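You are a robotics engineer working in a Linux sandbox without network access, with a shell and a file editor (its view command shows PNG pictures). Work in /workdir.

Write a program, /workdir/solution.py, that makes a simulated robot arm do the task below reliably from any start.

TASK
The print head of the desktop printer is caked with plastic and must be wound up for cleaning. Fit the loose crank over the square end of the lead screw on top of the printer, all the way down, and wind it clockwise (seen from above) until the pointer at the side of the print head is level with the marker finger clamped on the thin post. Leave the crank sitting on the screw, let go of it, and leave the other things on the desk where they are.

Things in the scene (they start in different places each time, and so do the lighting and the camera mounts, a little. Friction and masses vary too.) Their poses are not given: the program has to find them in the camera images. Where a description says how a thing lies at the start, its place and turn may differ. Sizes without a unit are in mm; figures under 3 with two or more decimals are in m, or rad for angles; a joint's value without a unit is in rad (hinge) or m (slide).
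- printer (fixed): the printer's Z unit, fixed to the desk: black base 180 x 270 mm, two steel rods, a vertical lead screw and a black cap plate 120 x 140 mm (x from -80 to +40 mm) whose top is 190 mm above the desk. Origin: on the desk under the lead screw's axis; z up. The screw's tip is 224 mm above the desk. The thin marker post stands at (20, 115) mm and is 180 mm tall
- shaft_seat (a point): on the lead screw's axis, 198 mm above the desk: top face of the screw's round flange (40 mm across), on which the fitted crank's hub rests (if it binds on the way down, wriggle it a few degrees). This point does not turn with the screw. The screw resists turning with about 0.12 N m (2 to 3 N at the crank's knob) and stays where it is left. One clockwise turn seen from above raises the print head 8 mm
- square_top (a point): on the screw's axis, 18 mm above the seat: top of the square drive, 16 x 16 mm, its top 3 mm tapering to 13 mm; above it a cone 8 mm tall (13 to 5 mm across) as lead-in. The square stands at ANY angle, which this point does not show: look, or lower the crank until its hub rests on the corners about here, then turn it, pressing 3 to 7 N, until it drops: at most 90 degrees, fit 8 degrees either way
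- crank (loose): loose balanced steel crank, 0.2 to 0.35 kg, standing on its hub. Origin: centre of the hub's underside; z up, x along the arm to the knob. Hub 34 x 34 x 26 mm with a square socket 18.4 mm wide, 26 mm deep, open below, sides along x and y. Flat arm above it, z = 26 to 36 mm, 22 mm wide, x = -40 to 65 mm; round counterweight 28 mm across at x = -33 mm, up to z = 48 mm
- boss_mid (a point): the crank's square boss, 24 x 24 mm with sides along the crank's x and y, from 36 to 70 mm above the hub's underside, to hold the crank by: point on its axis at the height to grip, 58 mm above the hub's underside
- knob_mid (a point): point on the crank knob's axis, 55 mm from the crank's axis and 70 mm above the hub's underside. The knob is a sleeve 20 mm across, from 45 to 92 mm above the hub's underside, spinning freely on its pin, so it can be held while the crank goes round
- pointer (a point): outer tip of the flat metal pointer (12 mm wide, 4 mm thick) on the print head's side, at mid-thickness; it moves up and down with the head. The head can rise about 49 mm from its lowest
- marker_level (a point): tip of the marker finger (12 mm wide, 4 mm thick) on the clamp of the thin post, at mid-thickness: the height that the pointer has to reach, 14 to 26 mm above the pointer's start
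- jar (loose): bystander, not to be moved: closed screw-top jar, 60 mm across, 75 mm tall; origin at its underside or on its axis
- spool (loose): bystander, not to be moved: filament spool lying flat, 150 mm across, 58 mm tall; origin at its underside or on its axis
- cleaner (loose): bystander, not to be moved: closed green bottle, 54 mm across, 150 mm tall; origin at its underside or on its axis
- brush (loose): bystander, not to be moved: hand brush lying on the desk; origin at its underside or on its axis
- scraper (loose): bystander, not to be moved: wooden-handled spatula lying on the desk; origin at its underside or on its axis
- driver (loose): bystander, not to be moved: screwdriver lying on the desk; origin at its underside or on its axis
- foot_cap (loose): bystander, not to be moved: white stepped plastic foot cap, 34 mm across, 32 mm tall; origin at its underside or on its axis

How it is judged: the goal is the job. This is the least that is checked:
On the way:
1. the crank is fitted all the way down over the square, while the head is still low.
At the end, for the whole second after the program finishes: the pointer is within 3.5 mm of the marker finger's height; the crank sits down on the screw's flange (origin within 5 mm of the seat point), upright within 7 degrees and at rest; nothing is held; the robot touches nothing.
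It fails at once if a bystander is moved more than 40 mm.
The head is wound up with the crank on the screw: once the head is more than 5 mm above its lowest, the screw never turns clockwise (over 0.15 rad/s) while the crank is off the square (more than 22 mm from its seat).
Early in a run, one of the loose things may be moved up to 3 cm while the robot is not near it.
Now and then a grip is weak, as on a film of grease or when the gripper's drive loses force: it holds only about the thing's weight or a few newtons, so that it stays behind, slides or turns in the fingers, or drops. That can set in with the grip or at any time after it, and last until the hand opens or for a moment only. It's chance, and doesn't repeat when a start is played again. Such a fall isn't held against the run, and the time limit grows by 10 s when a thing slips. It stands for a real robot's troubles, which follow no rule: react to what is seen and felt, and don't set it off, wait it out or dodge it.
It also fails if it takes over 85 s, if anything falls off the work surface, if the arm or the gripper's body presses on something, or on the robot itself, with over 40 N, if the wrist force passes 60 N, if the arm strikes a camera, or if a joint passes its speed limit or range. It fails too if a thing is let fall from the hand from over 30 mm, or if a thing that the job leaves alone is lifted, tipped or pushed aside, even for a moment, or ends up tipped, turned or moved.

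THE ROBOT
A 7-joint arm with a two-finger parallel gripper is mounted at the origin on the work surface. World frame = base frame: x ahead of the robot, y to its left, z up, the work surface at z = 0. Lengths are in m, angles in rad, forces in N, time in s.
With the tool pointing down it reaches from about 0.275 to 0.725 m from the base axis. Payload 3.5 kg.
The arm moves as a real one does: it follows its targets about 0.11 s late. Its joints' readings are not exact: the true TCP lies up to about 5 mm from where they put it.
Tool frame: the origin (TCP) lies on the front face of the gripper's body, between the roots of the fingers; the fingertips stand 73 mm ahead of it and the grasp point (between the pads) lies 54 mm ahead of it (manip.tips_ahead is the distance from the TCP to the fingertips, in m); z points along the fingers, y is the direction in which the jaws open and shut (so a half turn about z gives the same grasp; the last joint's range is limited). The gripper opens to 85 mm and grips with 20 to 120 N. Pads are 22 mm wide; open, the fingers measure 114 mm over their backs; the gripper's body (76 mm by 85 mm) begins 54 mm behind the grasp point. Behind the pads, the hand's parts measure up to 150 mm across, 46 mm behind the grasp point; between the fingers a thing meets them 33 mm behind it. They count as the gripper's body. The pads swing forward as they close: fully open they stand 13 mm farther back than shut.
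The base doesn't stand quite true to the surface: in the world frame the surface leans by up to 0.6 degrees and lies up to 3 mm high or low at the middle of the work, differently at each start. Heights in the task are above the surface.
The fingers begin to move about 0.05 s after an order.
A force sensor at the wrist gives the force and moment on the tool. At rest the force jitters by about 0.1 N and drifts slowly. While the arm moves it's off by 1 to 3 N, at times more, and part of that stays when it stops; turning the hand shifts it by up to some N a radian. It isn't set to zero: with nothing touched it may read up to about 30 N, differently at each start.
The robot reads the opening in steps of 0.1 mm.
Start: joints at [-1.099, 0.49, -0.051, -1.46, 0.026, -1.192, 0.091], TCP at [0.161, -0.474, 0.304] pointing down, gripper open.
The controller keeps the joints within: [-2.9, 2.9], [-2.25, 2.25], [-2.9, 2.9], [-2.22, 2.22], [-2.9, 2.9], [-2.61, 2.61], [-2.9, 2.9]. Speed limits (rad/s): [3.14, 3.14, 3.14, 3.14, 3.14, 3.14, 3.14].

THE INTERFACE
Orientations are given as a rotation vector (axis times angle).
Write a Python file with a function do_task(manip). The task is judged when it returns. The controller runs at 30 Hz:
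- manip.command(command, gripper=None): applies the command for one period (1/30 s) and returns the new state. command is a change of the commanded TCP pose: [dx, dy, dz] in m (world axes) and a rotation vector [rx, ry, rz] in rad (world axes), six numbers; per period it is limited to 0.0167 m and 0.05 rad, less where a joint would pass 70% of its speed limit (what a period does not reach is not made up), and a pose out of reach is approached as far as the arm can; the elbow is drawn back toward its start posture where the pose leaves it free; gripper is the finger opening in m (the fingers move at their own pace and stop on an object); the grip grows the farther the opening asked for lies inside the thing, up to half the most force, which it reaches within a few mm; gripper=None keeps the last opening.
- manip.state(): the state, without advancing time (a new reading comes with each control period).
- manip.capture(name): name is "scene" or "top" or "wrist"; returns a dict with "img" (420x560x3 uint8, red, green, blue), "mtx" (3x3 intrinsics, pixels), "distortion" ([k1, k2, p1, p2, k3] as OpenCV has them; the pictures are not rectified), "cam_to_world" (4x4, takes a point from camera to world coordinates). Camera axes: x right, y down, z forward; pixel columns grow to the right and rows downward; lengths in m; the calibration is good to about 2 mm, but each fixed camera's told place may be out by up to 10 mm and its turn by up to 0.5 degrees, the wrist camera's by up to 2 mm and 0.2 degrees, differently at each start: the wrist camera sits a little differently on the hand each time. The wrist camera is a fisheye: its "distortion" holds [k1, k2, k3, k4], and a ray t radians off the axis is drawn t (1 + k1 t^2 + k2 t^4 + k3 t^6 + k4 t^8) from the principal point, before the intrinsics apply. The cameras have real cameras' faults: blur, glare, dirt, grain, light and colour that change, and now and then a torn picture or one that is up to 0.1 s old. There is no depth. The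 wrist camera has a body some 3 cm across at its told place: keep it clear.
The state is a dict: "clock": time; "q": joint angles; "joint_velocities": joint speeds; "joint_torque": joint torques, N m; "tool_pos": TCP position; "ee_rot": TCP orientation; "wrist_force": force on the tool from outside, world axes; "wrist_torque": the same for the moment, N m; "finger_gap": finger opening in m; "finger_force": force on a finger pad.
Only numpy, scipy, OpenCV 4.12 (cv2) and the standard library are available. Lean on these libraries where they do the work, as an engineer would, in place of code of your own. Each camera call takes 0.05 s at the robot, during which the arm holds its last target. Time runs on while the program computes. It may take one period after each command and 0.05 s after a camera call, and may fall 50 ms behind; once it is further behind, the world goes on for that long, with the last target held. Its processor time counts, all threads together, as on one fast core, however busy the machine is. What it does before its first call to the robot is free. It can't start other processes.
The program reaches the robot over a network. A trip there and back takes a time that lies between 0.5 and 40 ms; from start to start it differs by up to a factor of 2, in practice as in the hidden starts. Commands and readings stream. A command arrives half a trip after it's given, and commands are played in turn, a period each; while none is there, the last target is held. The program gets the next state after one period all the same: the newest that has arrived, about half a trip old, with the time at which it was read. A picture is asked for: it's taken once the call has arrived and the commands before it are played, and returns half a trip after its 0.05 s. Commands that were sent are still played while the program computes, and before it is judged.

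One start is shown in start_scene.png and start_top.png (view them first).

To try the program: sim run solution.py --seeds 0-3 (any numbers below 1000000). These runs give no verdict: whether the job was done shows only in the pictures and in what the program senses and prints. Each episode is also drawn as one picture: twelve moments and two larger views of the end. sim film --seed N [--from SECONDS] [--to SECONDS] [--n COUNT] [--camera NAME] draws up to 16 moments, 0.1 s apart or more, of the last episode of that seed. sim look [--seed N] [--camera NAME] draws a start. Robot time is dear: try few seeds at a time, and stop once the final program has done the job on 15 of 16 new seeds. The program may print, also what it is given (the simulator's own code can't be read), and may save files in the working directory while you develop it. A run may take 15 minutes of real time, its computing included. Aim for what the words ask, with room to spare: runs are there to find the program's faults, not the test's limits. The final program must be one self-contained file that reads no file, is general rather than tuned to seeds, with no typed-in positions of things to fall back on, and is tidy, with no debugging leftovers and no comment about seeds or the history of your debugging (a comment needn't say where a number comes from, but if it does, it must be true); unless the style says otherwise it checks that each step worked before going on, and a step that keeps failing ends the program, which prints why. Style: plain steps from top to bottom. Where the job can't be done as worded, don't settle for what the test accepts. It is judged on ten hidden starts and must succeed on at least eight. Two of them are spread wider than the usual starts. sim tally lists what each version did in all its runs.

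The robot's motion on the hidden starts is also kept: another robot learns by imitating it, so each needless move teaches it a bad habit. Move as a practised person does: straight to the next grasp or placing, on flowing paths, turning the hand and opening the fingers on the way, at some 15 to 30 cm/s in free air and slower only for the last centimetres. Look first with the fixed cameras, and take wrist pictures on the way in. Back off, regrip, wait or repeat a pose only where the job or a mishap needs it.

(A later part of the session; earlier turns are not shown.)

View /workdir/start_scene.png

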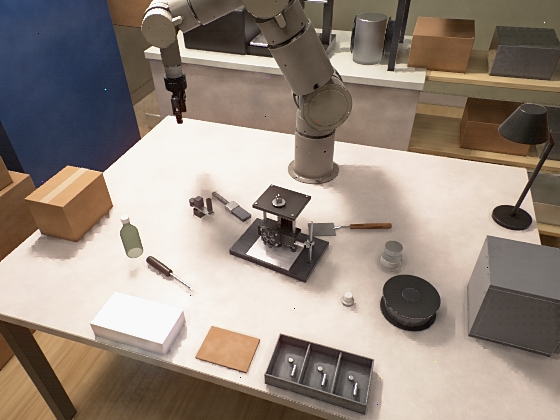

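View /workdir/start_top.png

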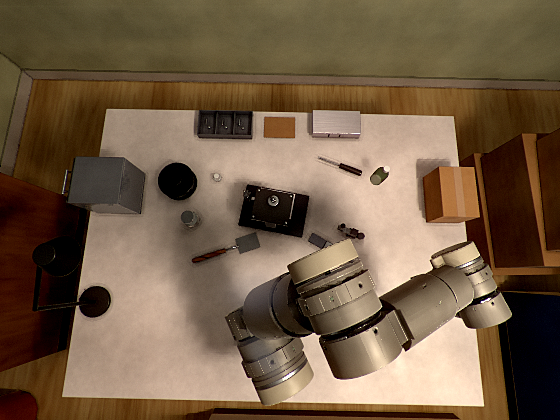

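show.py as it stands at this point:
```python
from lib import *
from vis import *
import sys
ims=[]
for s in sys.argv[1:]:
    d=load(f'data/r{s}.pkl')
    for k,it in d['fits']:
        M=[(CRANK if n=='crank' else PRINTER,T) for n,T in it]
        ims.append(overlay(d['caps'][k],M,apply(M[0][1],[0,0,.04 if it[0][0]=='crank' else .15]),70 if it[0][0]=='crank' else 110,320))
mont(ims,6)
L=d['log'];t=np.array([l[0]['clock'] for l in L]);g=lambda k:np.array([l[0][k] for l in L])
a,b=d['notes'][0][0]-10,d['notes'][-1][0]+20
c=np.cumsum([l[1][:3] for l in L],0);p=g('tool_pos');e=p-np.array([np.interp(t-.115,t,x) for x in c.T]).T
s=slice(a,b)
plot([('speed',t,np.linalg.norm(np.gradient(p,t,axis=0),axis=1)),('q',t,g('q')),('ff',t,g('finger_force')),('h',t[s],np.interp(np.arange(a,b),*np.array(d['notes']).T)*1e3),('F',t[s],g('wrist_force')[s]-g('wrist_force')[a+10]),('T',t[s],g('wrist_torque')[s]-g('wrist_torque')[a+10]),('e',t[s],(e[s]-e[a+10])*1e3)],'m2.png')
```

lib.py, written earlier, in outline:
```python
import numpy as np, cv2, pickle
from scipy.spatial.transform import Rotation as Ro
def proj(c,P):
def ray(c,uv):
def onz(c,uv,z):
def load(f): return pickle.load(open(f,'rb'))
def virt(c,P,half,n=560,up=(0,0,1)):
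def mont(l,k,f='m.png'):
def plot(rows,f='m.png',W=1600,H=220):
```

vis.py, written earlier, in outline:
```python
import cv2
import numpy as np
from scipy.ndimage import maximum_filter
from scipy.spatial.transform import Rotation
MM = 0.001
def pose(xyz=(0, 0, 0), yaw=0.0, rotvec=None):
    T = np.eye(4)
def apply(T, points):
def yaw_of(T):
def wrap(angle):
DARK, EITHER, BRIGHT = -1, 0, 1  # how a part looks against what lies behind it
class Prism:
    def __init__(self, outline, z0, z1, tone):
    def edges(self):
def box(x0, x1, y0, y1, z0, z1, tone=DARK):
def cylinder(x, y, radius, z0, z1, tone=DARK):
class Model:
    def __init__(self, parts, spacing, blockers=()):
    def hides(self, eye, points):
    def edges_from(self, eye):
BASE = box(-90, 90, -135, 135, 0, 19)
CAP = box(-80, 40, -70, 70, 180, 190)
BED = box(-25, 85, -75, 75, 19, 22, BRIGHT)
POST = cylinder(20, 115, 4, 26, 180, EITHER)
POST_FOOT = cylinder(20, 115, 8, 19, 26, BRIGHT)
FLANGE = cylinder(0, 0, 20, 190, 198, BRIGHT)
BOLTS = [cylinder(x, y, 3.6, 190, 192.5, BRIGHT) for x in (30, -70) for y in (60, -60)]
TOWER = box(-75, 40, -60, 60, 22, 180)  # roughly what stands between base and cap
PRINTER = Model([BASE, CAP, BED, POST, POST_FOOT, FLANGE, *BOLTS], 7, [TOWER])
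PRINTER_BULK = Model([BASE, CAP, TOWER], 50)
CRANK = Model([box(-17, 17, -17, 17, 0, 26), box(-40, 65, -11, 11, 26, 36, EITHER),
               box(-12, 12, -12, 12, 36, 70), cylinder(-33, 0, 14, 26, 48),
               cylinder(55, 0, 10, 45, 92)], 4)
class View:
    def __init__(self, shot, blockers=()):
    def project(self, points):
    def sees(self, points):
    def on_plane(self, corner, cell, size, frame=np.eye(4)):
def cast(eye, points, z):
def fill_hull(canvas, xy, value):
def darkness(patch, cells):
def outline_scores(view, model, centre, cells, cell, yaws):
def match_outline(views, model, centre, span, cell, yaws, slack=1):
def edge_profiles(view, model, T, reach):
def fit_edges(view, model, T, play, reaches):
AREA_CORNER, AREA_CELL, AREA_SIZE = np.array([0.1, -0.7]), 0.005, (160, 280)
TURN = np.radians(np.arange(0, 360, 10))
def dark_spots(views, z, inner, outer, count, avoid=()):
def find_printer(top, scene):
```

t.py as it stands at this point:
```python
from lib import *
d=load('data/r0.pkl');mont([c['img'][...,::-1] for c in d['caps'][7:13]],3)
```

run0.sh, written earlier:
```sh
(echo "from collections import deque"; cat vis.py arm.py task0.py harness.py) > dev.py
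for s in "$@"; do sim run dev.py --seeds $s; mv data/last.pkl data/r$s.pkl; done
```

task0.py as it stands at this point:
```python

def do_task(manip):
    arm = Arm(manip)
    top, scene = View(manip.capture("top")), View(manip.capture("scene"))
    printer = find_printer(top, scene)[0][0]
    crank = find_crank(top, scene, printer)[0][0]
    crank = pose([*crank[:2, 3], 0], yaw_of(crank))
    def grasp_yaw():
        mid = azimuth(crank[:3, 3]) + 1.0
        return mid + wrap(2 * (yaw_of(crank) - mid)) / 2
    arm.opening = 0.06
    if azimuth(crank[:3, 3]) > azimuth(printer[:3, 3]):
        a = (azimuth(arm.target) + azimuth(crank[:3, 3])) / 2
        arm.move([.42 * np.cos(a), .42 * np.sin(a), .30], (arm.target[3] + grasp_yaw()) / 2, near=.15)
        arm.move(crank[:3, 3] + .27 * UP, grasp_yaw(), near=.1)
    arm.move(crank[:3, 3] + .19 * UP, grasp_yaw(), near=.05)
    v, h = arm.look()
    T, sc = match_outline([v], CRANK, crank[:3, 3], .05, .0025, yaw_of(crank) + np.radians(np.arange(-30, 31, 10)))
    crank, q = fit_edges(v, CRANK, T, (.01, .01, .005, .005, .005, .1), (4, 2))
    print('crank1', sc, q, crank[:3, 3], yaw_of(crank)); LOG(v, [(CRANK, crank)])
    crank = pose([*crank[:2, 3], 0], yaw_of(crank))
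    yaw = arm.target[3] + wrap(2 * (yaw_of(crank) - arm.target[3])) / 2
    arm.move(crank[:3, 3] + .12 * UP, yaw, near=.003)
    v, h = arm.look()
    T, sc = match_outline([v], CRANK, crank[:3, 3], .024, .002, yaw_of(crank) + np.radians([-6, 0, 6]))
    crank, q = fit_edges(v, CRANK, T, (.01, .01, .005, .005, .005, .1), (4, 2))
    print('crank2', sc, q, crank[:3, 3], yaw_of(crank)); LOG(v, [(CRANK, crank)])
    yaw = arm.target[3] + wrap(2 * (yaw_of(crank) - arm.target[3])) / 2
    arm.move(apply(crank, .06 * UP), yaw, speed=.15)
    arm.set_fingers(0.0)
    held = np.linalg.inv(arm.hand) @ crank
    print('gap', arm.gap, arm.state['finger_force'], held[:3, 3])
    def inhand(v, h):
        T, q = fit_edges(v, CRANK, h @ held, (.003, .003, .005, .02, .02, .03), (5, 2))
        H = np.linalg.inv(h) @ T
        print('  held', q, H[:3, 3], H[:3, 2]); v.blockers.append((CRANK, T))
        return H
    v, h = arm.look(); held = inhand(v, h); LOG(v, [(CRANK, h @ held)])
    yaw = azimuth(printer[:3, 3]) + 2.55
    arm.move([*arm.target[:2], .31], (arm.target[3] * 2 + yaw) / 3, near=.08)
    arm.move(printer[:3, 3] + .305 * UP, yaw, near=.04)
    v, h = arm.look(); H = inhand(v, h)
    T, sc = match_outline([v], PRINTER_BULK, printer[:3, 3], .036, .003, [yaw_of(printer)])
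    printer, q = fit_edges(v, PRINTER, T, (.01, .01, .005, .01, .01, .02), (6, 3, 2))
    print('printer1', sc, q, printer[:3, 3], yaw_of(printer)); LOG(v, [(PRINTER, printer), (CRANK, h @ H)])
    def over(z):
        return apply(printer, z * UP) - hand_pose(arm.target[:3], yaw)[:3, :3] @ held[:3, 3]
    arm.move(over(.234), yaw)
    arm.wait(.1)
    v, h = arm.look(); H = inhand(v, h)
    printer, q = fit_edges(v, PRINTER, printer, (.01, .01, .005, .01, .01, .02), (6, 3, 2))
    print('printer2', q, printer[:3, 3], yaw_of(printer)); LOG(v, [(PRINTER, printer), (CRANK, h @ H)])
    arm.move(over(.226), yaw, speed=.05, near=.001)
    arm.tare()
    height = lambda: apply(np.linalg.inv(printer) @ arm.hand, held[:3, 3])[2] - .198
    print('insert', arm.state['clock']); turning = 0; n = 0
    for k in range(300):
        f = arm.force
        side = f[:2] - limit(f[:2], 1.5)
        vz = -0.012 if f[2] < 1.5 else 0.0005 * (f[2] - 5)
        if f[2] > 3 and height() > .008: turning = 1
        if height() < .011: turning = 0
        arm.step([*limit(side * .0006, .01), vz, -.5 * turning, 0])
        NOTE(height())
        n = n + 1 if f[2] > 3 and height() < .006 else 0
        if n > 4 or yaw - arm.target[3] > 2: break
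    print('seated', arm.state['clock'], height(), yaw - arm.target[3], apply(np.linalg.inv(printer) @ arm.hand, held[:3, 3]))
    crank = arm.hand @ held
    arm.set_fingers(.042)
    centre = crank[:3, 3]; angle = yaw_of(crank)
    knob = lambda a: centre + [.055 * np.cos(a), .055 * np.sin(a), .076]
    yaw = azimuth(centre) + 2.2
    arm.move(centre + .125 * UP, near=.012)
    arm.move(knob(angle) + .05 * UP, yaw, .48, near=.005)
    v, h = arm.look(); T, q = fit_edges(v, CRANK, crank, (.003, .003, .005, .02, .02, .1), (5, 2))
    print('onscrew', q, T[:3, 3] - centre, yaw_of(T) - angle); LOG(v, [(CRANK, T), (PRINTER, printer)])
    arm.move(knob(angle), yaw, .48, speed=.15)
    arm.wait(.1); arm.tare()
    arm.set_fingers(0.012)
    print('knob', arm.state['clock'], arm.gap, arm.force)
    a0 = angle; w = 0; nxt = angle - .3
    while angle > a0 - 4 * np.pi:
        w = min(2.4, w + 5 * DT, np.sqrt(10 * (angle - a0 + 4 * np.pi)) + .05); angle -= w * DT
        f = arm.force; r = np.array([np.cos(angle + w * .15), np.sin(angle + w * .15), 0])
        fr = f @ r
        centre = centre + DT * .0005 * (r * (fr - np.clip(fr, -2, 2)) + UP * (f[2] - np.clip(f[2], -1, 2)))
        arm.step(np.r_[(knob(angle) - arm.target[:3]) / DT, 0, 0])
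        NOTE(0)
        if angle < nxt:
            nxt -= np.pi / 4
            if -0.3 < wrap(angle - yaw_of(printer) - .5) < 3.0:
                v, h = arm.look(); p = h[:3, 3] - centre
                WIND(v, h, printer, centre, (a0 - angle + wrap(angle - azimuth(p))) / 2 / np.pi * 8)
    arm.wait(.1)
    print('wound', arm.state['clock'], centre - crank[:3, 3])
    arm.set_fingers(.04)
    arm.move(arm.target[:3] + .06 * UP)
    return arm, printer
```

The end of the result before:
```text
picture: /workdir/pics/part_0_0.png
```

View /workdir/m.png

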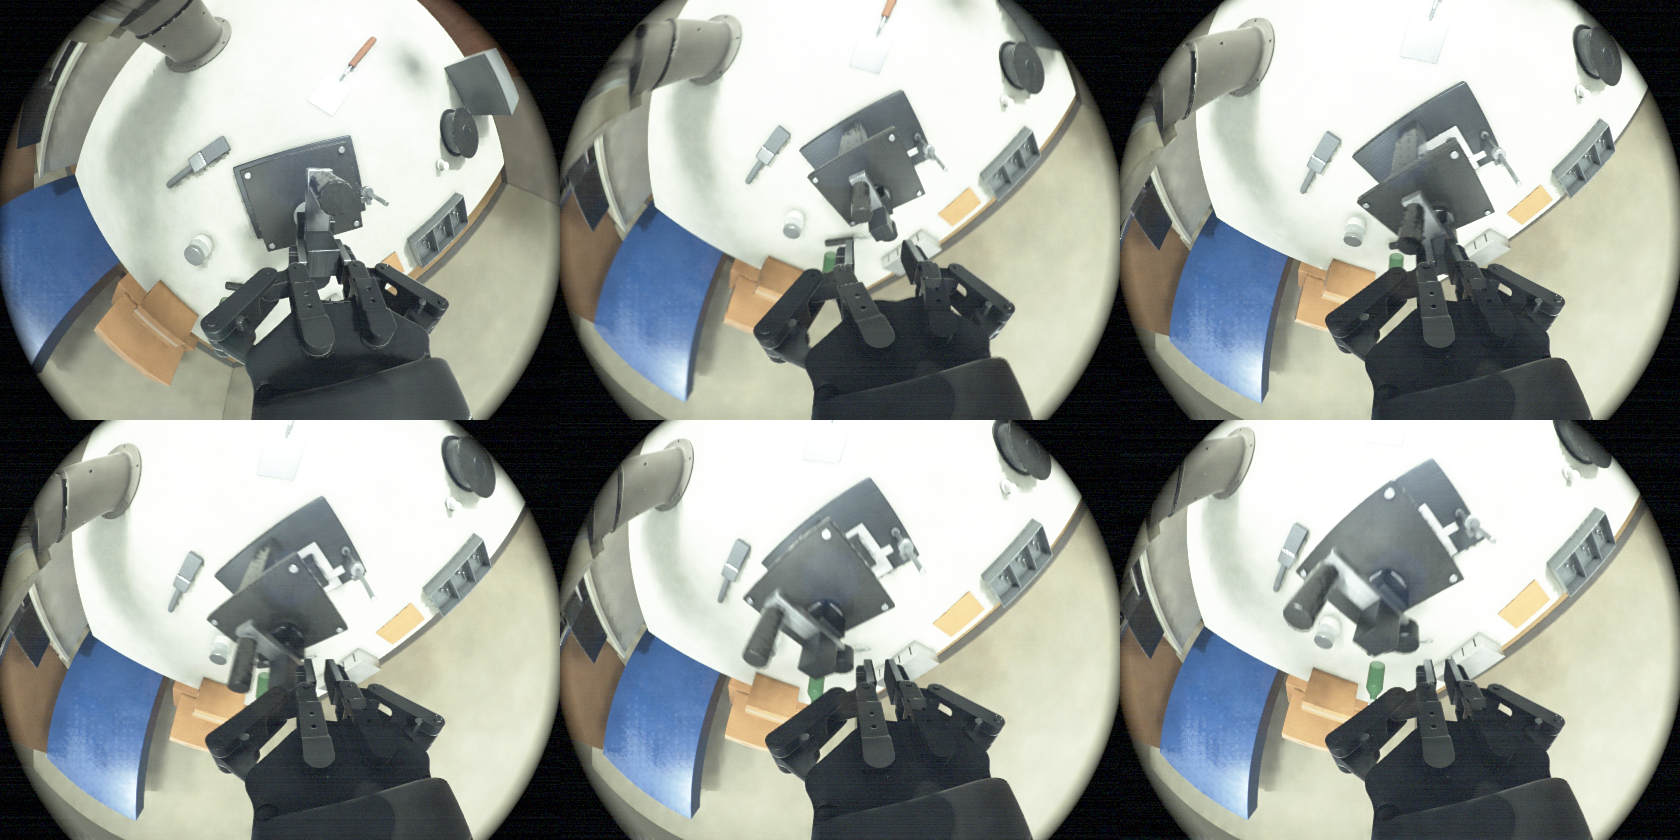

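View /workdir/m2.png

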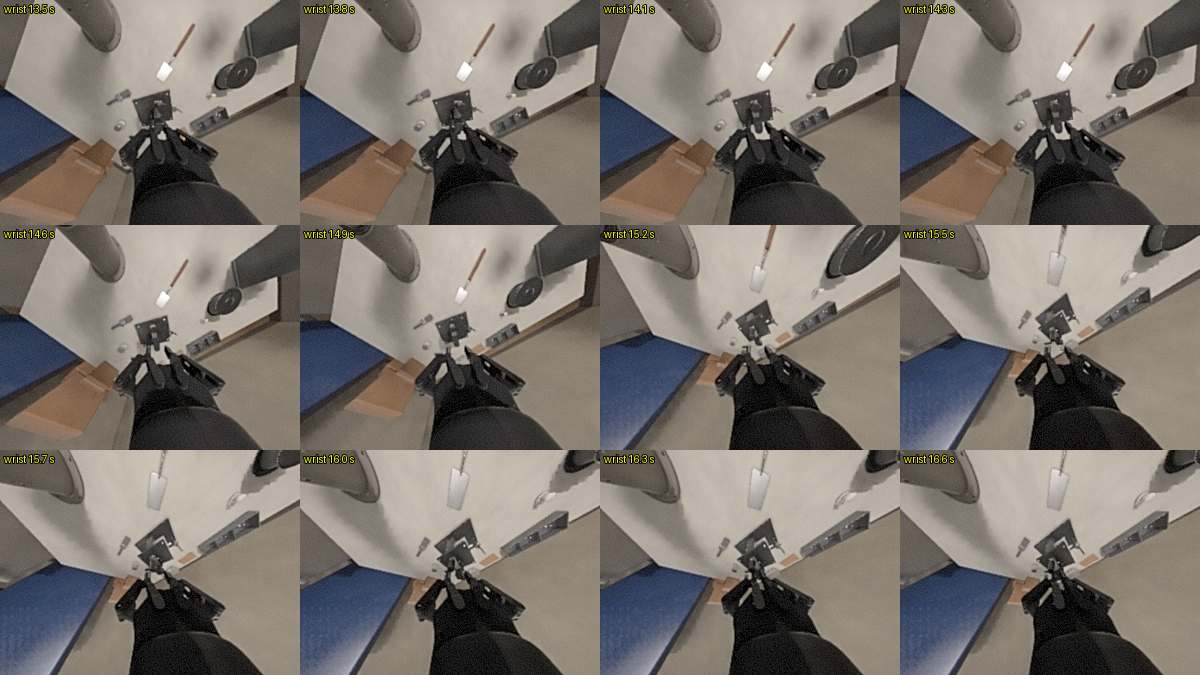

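```bash
cd /workdir; cat >> vis.py <<'E'


def edge_score(view, model, T):
    """How strongly the picture shows edges where the model has them."""
    return np.sqrt(edge_profiles(view, model, T, 1)[4].max(1)).mean()
E
python3 - <<'E'
s=open('task0.py').read()
a=s.index("    print('insert'");b=s.index("    print('seated'")
s=s[:a]+'''    print('insert', arm.state['clock']); turning = 0; n = 0
    for k in range(300):
        f = arm.force
        side = f[:2] - limit(f[:2], 1.0)
        press = 5 if height() > .011 else 12
        vz = max(-0.012, 0.0008 * (f[2] - press) - .008 * np.clip(1 - f[2] / (press - 2), 0, 1))
        if f[2] > 3.5 and height() > .008: turning = 1
        if height() < .011: turning = 0
        arm.step([*limit(side * .001, .01), vz, -.5 * turning, 0])
        NOTE(height())
        n = n + 1 if f[2] > 9 and height() < .006 else 0
        if n > 10 or yaw - arm.target[3] > 2: break
'''+s[b:]
s=s.replace("held = inhand(v, h); LOG","inhand(v, h); LOG").replace("    printer, q = fit_edges(v, PRINTER, printer, (.01","    held = pose(H[:3, 3] - held[:3, 3]) @ held\n    printer, q = fit_edges(v, PRINTER, printer, (.01")
a=s.index("    arm.move(knob(angle) + .05");b=s.index("    arm.move(knob(angle), yaw")
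s=s[:a]+'''    for k in range(2):
        v, h = arm.look()
        offs = np.radians(np.arange(-24, 25, 4)); sc = [edge_score(v, CRANK, crank @ pose(yaw=o)) for o in offs]
        T, q = fit_edges(v, CRANK, crank @ pose(yaw=offs[np.argmax(sc)]), (.003, .003, .005, .02, .02, .1), (4, 2))
        print('onscrew', np.round(sc, 2), q, T[:3, 3] - centre, yaw_of(T) - yaw_of(crank)); LOG(v, [(CRANK, T), (PRINTER, printer)])
        angle = yaw_of(T)
        if not k: arm.move(knob(angle) + .05 * UP, yaw, .48, near=.005)
'''+s[b:]
open('task0.py','w').write(s)
E
bash run0.sh 1 11 9; python3 show.py 1 11 9
```

View /workdir/m.png

View /workdir/m2.png

```text
seed 1: ran (25.03 s, 0.33 s of it while the program computed)
  peaks (forces smoothed over 0.04 s; joint_speed as a share of its limit): {'wrist_N': 16.98, 'joint_speed': 0.52}
  printed:
    crank1 0.5660231 0.6299559471365639 [ 0.4428 -0.4625 -0.0032] 0.521428694648423
    crank2 0.68219775 0.7961165048543689 [ 0.4413 -0.4618  0.0006] 0.5297980015104622
    gap 0.023056000000000004 59.51235115528107 [-0.0001 -0.0032  0.0633]
      held 0.7751937984496124 [-0.0011 -0.0009  0.065 ] [ 0.0173  0.0051 -0.9998]
      held 0.6821705426356589 [-0.0003 -0.0011  0.0634] [ 0.0132  0.0023 -0.9999]
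    printer1 0.61138904 0.706060606060606 [ 0.5923 -0.0913 -0.0027] 0.19417336927493883
      held 0.7401574803149606 [-0.0003 -0.0011  0.0626] [ 0.0129 -0.0012 -0.9999]
    printer2 0.8959276018099548 [ 0.5917 -0.0912 -0.0011] 0.1934627757785224
    insert 6.9333
    seated 9.9667 0.0005405949789645814 -5.5333308189631225e-05 [ 0.0003 -0.0011  0.1985]
    onscrew [0.26 0.3  0.29 0.3  0.32 0.39 0.45 0.38 0.32 0.3  0.27 0.27 0.25] 0.6363636363636364 [-0.0001  0.0004 -0.0001] -0.010200258307878851
    onscrew [0.32 0.32 0.3  0.35 0.43 0.51 0.59 0.47 0.42 0.39 0.35 0.35 0.33] 0.7654320987654321 [-0.0001  0.0002  0.0009] -0.012649863438178865
    knob 12.4583 0.018602 [-1.3141  1.4476  4.8573]
    wound 18.8417 [0.0011 0.0016 0.0006]
seed 1 drawn, picture: /workdir/pics/film_20_1.png
1 run
seed 11: ran (27.37 s, 0.33 s of it while the program computed)
  peaks (forces smoothed over 0.04 s; joint_speed as a share of its limit): {'wrist_N': 23.48, 'joint_speed': 0.55}
  printed:
    crank1 0.49429086 0.6 [ 0.5546  0.3205 -0.0027] 2.050717233004481
    crank2 0.5583765 0.6635514018691588 [ 0.5533  0.3189 -0.0033] 2.066224929010869
    gap 0.023187000000000003 59.32918667793274 [-0.0005  0.0001  0.0614]
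      held 0.7698412698412699 [-0.001   0.0013  0.0614] [ 0.01   -0.0019 -0.9999]
      held 0.6111111111111112 [-0.0005  0.0017  0.0631] [-0.0019 -0.0022 -1.    ]
    printer1 0.5404774 0.7244444444444444 [ 0.4503 -0.1047 -0.0023] -0.38858268569096027
      held 0.7063492063492064 [-0.0004  0.0011  0.0598] [ 0.0021  0.0013 -1.    ]
    printer2 0.8375451263537906 [ 0.4496 -0.1085 -0.0041] -0.3884614091782382
    insert 9.1917
    seated 12.225 0.0021644441590314978 0.3166593217363274 [ 0.0009 -0.0011  0.2002]
    onscrew [0.25 0.27 0.28 0.28 0.32 0.4  0.51 0.46 0.33 0.28 0.27 0.3  0.31] 0.6243093922651933 [ 0.0001  0.0002 -0.0012] 0.000736996297891146
    onscrew [0.31 0.32 0.32 0.32 0.33 0.4  0.53 0.51 0.39 0.31 0.28 0.31 0.35] 0.8034682080924855 [ 0.0003 -0.0007 -0.0027] 0.01577247735495435
    knob 14.6083 0.018471 [-0.3587  0.5862  4.4871]
    wound 20.85 [-0.0011  0.0001  0.0009]
seed 11 drawn, picture: /workdir/pics/film_21_11.png
1 run
seed 9: ran (26.57 s, 0.32 s of it while the program computed)
  peaks (forces smoothed over 0.04 s; joint_speed as a share of its limit): {'wrist_N': 14.75, 'joint_speed': 0.57}
  printed:
    crank1 0.51452535 0.7405405405405405 [ 0.5069  0.3068 -0.0026] 1.0360596947072362
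    crank2 0.6034186 0.7181818181818181 [0.5057 0.3071 0.0005] 1.038967129134798
    gap 0.022925 59.84691560268402 [ 0.0004 -0.002   0.0634]
      held 0.6929133858267716 [0.0001 0.0007 0.0643] [ 0.0098 -0.001  -1.    ]
      held 0.5354330708661418 [-0.0001 -0.0003  0.0647] [ 0.0105  0.0081 -0.9999]
    printer1 0.59403706 0.6464646464646465 [ 0.6768  0.0203 -0.0018] 0.21239635854493122
      held 0.6299212598425197 [0.0002 0.001  0.0643] [ 0.0043 -0.0041 -1.    ]
    printer2 0.796875 [ 0.6767  0.0218 -0.0012] 0.21333343714372616
    insert 8.4
    seated 11.4667 0.0010522108938071373 -0.0001006021893239506 [-0.0004 -0.0015  0.1991]
    onscrew [0.25 0.27 0.27 0.29 0.32 0.39 0.49 0.41 0.33 0.31 0.28 0.27 0.26] 0.6536312849162011 [ 0.0008  0.0005 -0.0002] 0.002135115412274402
    onscrew [0.28 0.28 0.26 0.27 0.36 0.4  0.55 0.49 0.41 0.36 0.31 0.31 0.3 ] 0.6685393258426966 [ 0.0004  0.0004 -0.0017] 0.016880064769918324
    knob 14.0 0.018471 [-0.4414 -0.0537  3.7635]
    wound 20.2667 [0.0002 0.0006 0.0004]
seed 9 drawn, picture: /workdir/pics/film_22_9.png
1 run
```

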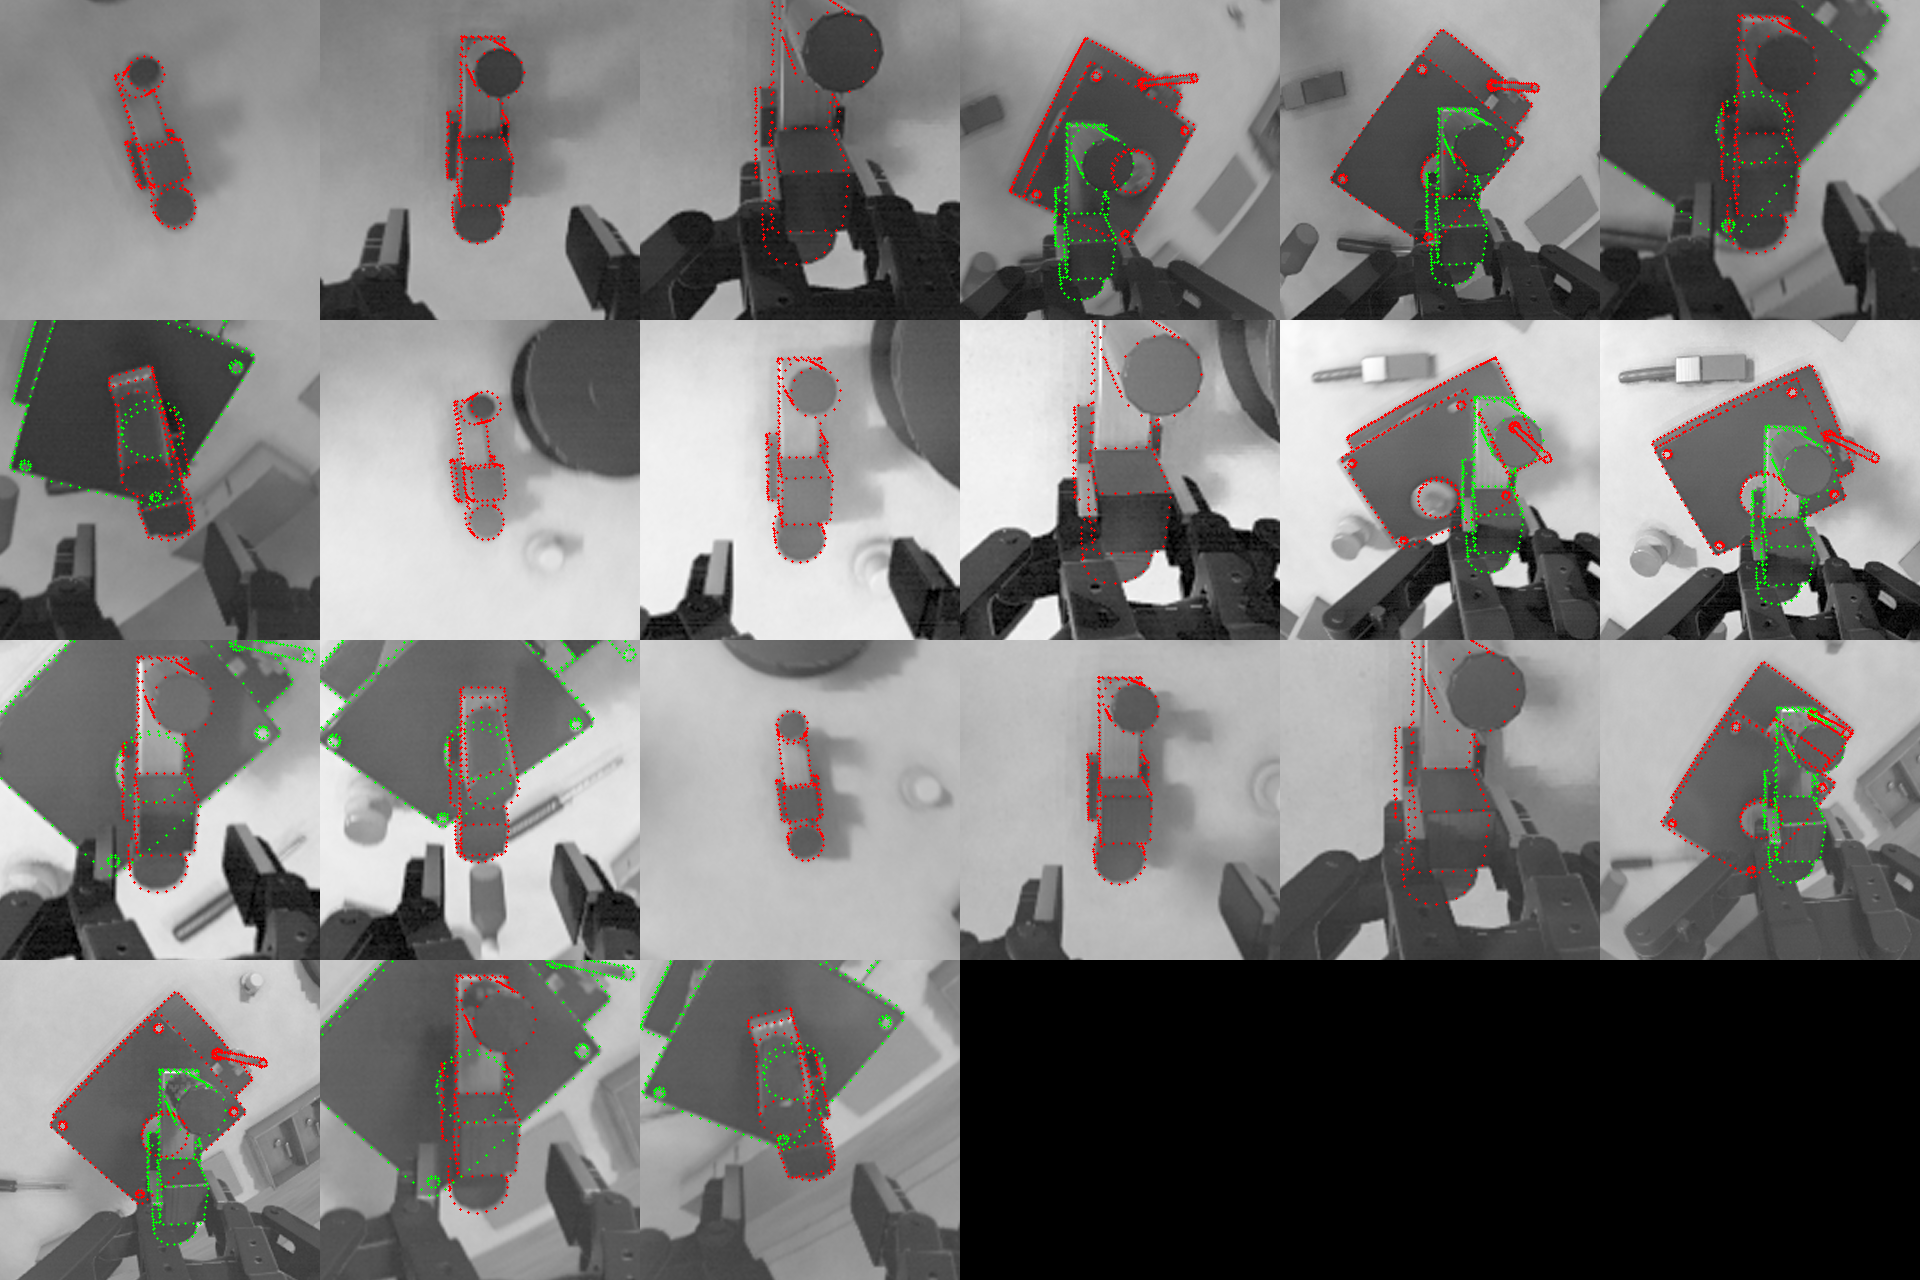

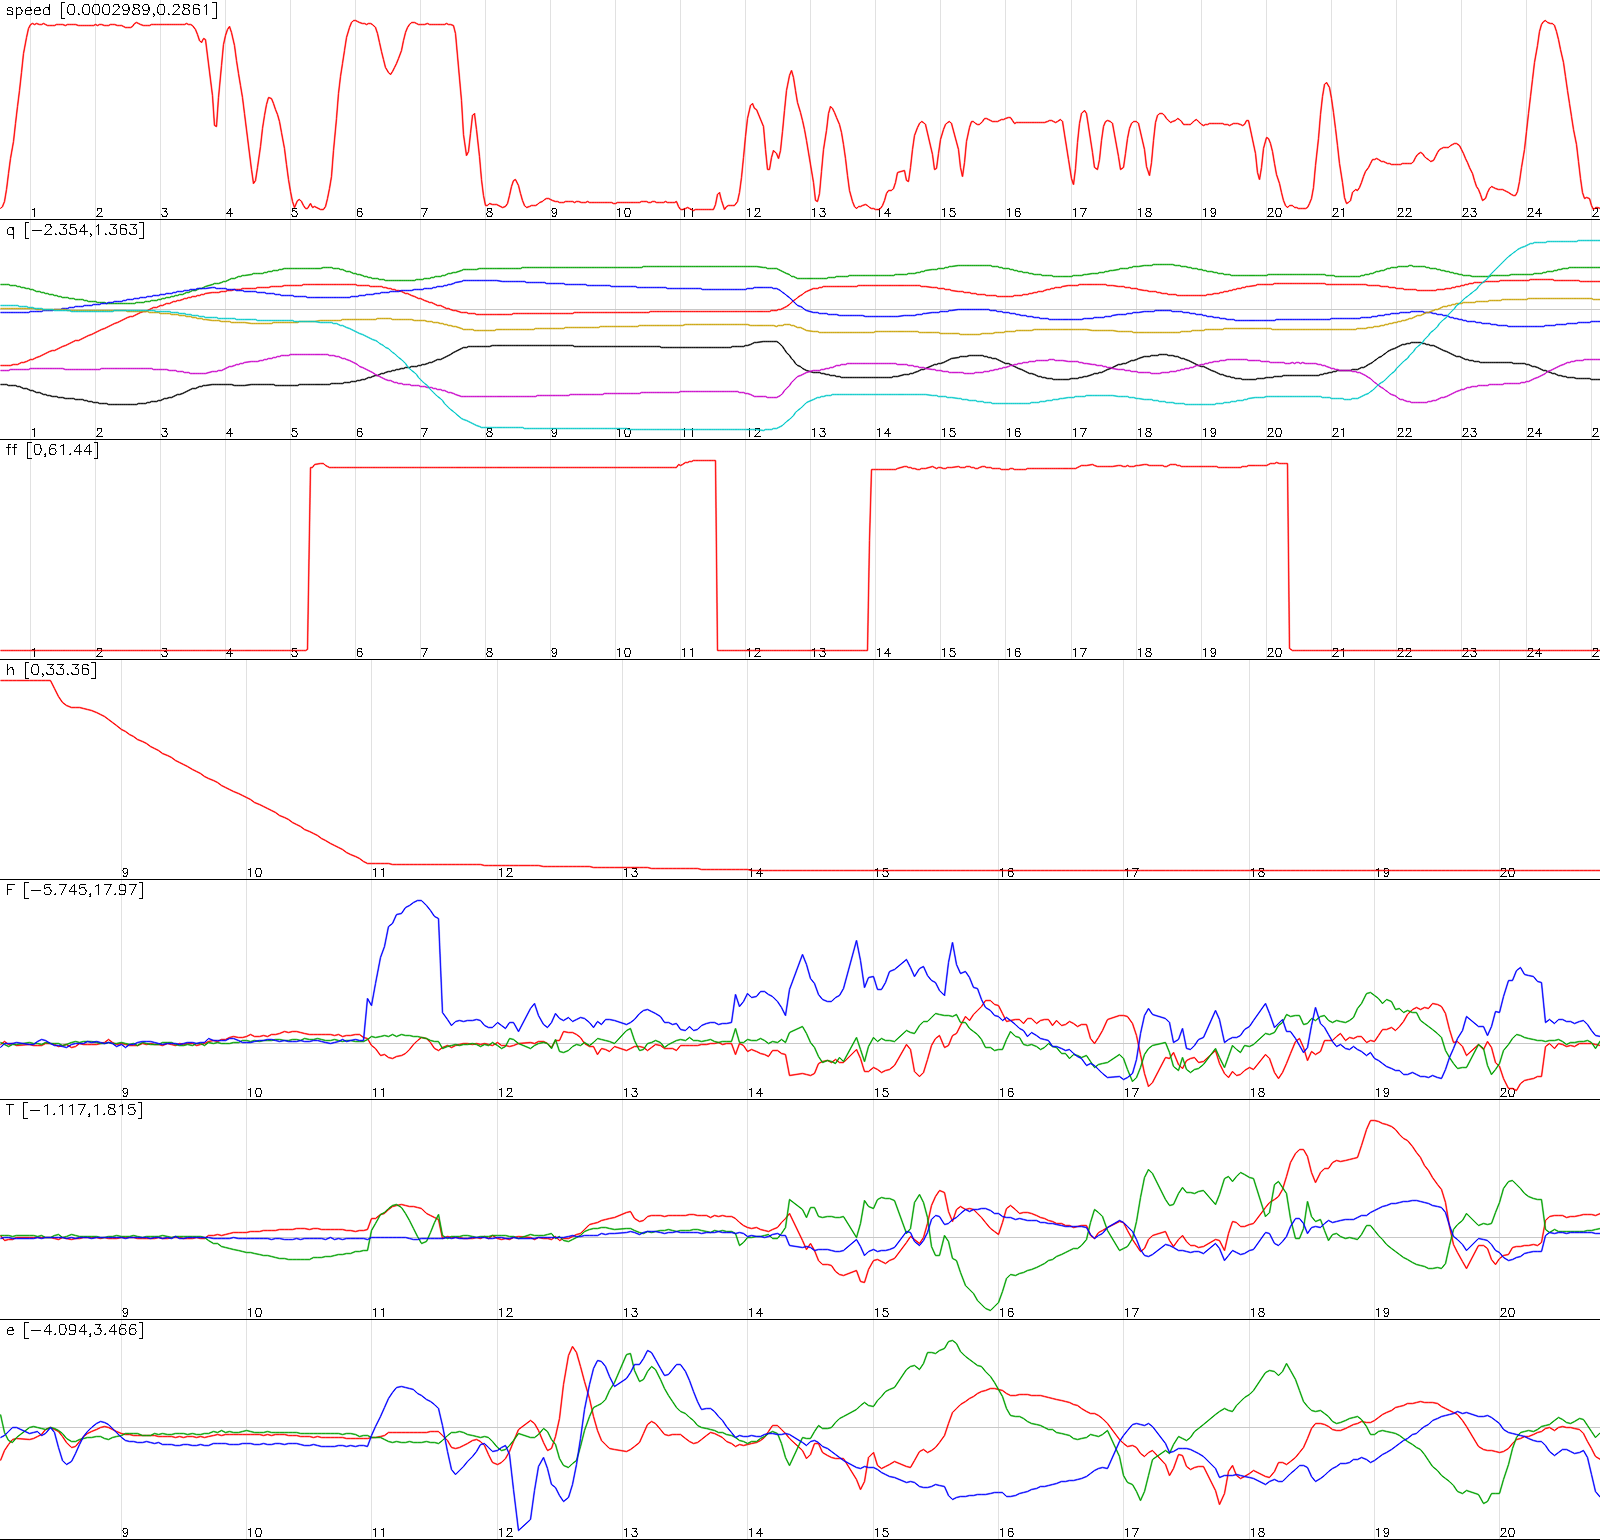

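```bash
cd /workdir; cat > t.py <<'E'
from lib import *
from vis import *
ims=[]
for s in (0,1,11,9):
    d=load(f'data/r{s}.pkl');row=[]
    for k,h,P,c,rise in d['wind'][:7]+[(d['truth'][0][0],0,d['truth'][0][1],0,0)]:
        v=View(d['caps'][k]);T,q=fit_edges(v,PRINTER,P,(.005,.005,.005,.01,.01,.01),(6,3,2))
        print(s,k,round(rise,1),apply(np.linalg.inv(T),v.eye)*1e3,round(q,2),(T-P)[:3,3]*1e3)
        row.append(virt(d['caps'][k],apply(T,[.025,.1,.09]),.045,240))
    ims+=row+[row[0]*0]*(8-len(row))
mont(ims,8)
E
python3 t.py
```

View /workdir/m.png

```text
0 9 0.2 [-165.6761   78.5777  355.0989] 0.71 [ 1.2979  0.9787 -2.0199]
0 10 1.2 [-135.0774  106.4271  354.6494] 0.58 [ 1.2646  1.1393 -1.509 ]
0 11 2.2 [-94.6378 105.3457 354.2161] 0.66 [ 1.0137  1.1586 -1.9028]
0 12 3.1 [-66.6147  81.1993 355.4403] 0.56 [ 1.2165  1.2095 -3.1551]
0 13 7.1 [-168.285    33.0167  355.8678] 0.64 [ 1.6631  0.8603 -2.2029]
0 14 8.0 [-168.466    75.1217  355.2819] 0.6 [ 1.7389  0.806  -3.276 ]
0 15 9.1 [-137.562   105.3854  353.9854] 0.57 [ 1.5094  1.1604 -1.3127]
0 18 0 [-70.9461 110.9946 239.8626] 0.78 [-5.7966  1.3228  0.0788]
1 10 0.2 [-81.6394 162.8798 348.5516] 0.77 [ 0.1708  0.9973 -0.2775]
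1 11 1.1 [-43.0428 169.1964 348.561 ] 0.64 [ 0.3859  0.9522 -0.8132]
1 12 2.1 [ -7.204  143.2103 349.4563] 0.68 [ 0.4571  1.2292 -1.3324]
1 13 6.1 [-103.0556   87.8022  349.216 ] 0.7 [0.7535 1.5886 0.4029]
1 14 7.1 [-109.0202  127.6176  349.5225] 0.66 [ 0.5772  1.6972 -0.0123]
1 15 7.9 [-88.9627 159.1103 348.9092] 0.67 [ 0.5512  1.2703 -0.3393]
1 16 9.0 [-46.7951 169.5706 349.2978] 0.62 [ 0.4355  0.89   -1.1416]
1 20 0 [-75.1284 107.6248 238.7748] 0.74 [-2.3567  0.7306  1.1865]
11 10 0.2 [-136.6168  121.0338  349.7467] 0.73 [ 0.5609 -0.1388 -0.0628]
11 11 1.0 [-102.4696  132.1047  349.2956] 0.67 [ 0.2089  0.2136 -0.5222]
11 12 2.1 [-63.1437 114.5971 350.2286] 0.64 [ 0.6909 -0.138  -0.9579]
11 13 7.1 [-158.9613   81.2843  351.9419] 0.69 [ 1.3638 -0.1311 -0.3629]
11 14 8.0 [-141.9646  116.1794  350.1664] 0.65 [0.9797 0.1059 0.2441]
11 15 9.1 [-102.6647  131.8703  349.8494] 0.69 [ 0.9857 -0.1792 -0.8515]
11 16 10.1 [-62.3272 112.5926 350.6421] 0.63 [ 0.5595 -0.0632 -0.9843]
11 18 0 [-75.2868 110.3556 238.1942] 0.59 [-1.9586 -1.4436  1.1287]
9 10 0.2 [-108.4234  147.6443  349.5219] 0.74 [ 0.8012  1.1083 -0.7912]
9 11 1.1 [-71.6427 159.975  349.5714] 0.68 [ 1.345   1.0493 -1.3192]
9 12 2.1 [-33.4831 140.748  349.4616] 0.64 [ 0.92    1.0469 -1.2587]
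9 13 7.1 [-129.3833  108.8636  351.8695] 0.6 [ 2.0494  1.6445 -0.3821]
9 14 8.0 [-112.6769  144.3947  351.6731] 0.68 [ 0.9444  1.3989 -0.7005]
9 15 9.1 [-74.5839 159.7771 350.9052] 0.64 [ 0.9838  1.0072 -1.4465]
9 16 10.1 [-35.1554 142.4548 349.9797] 0.67 [ 0.9127  1.0672 -1.2874]
9 18 0 [-72.5542 110.9296 239.5025] 0.72 [-4.3526 -4.5435  0.9598]
```

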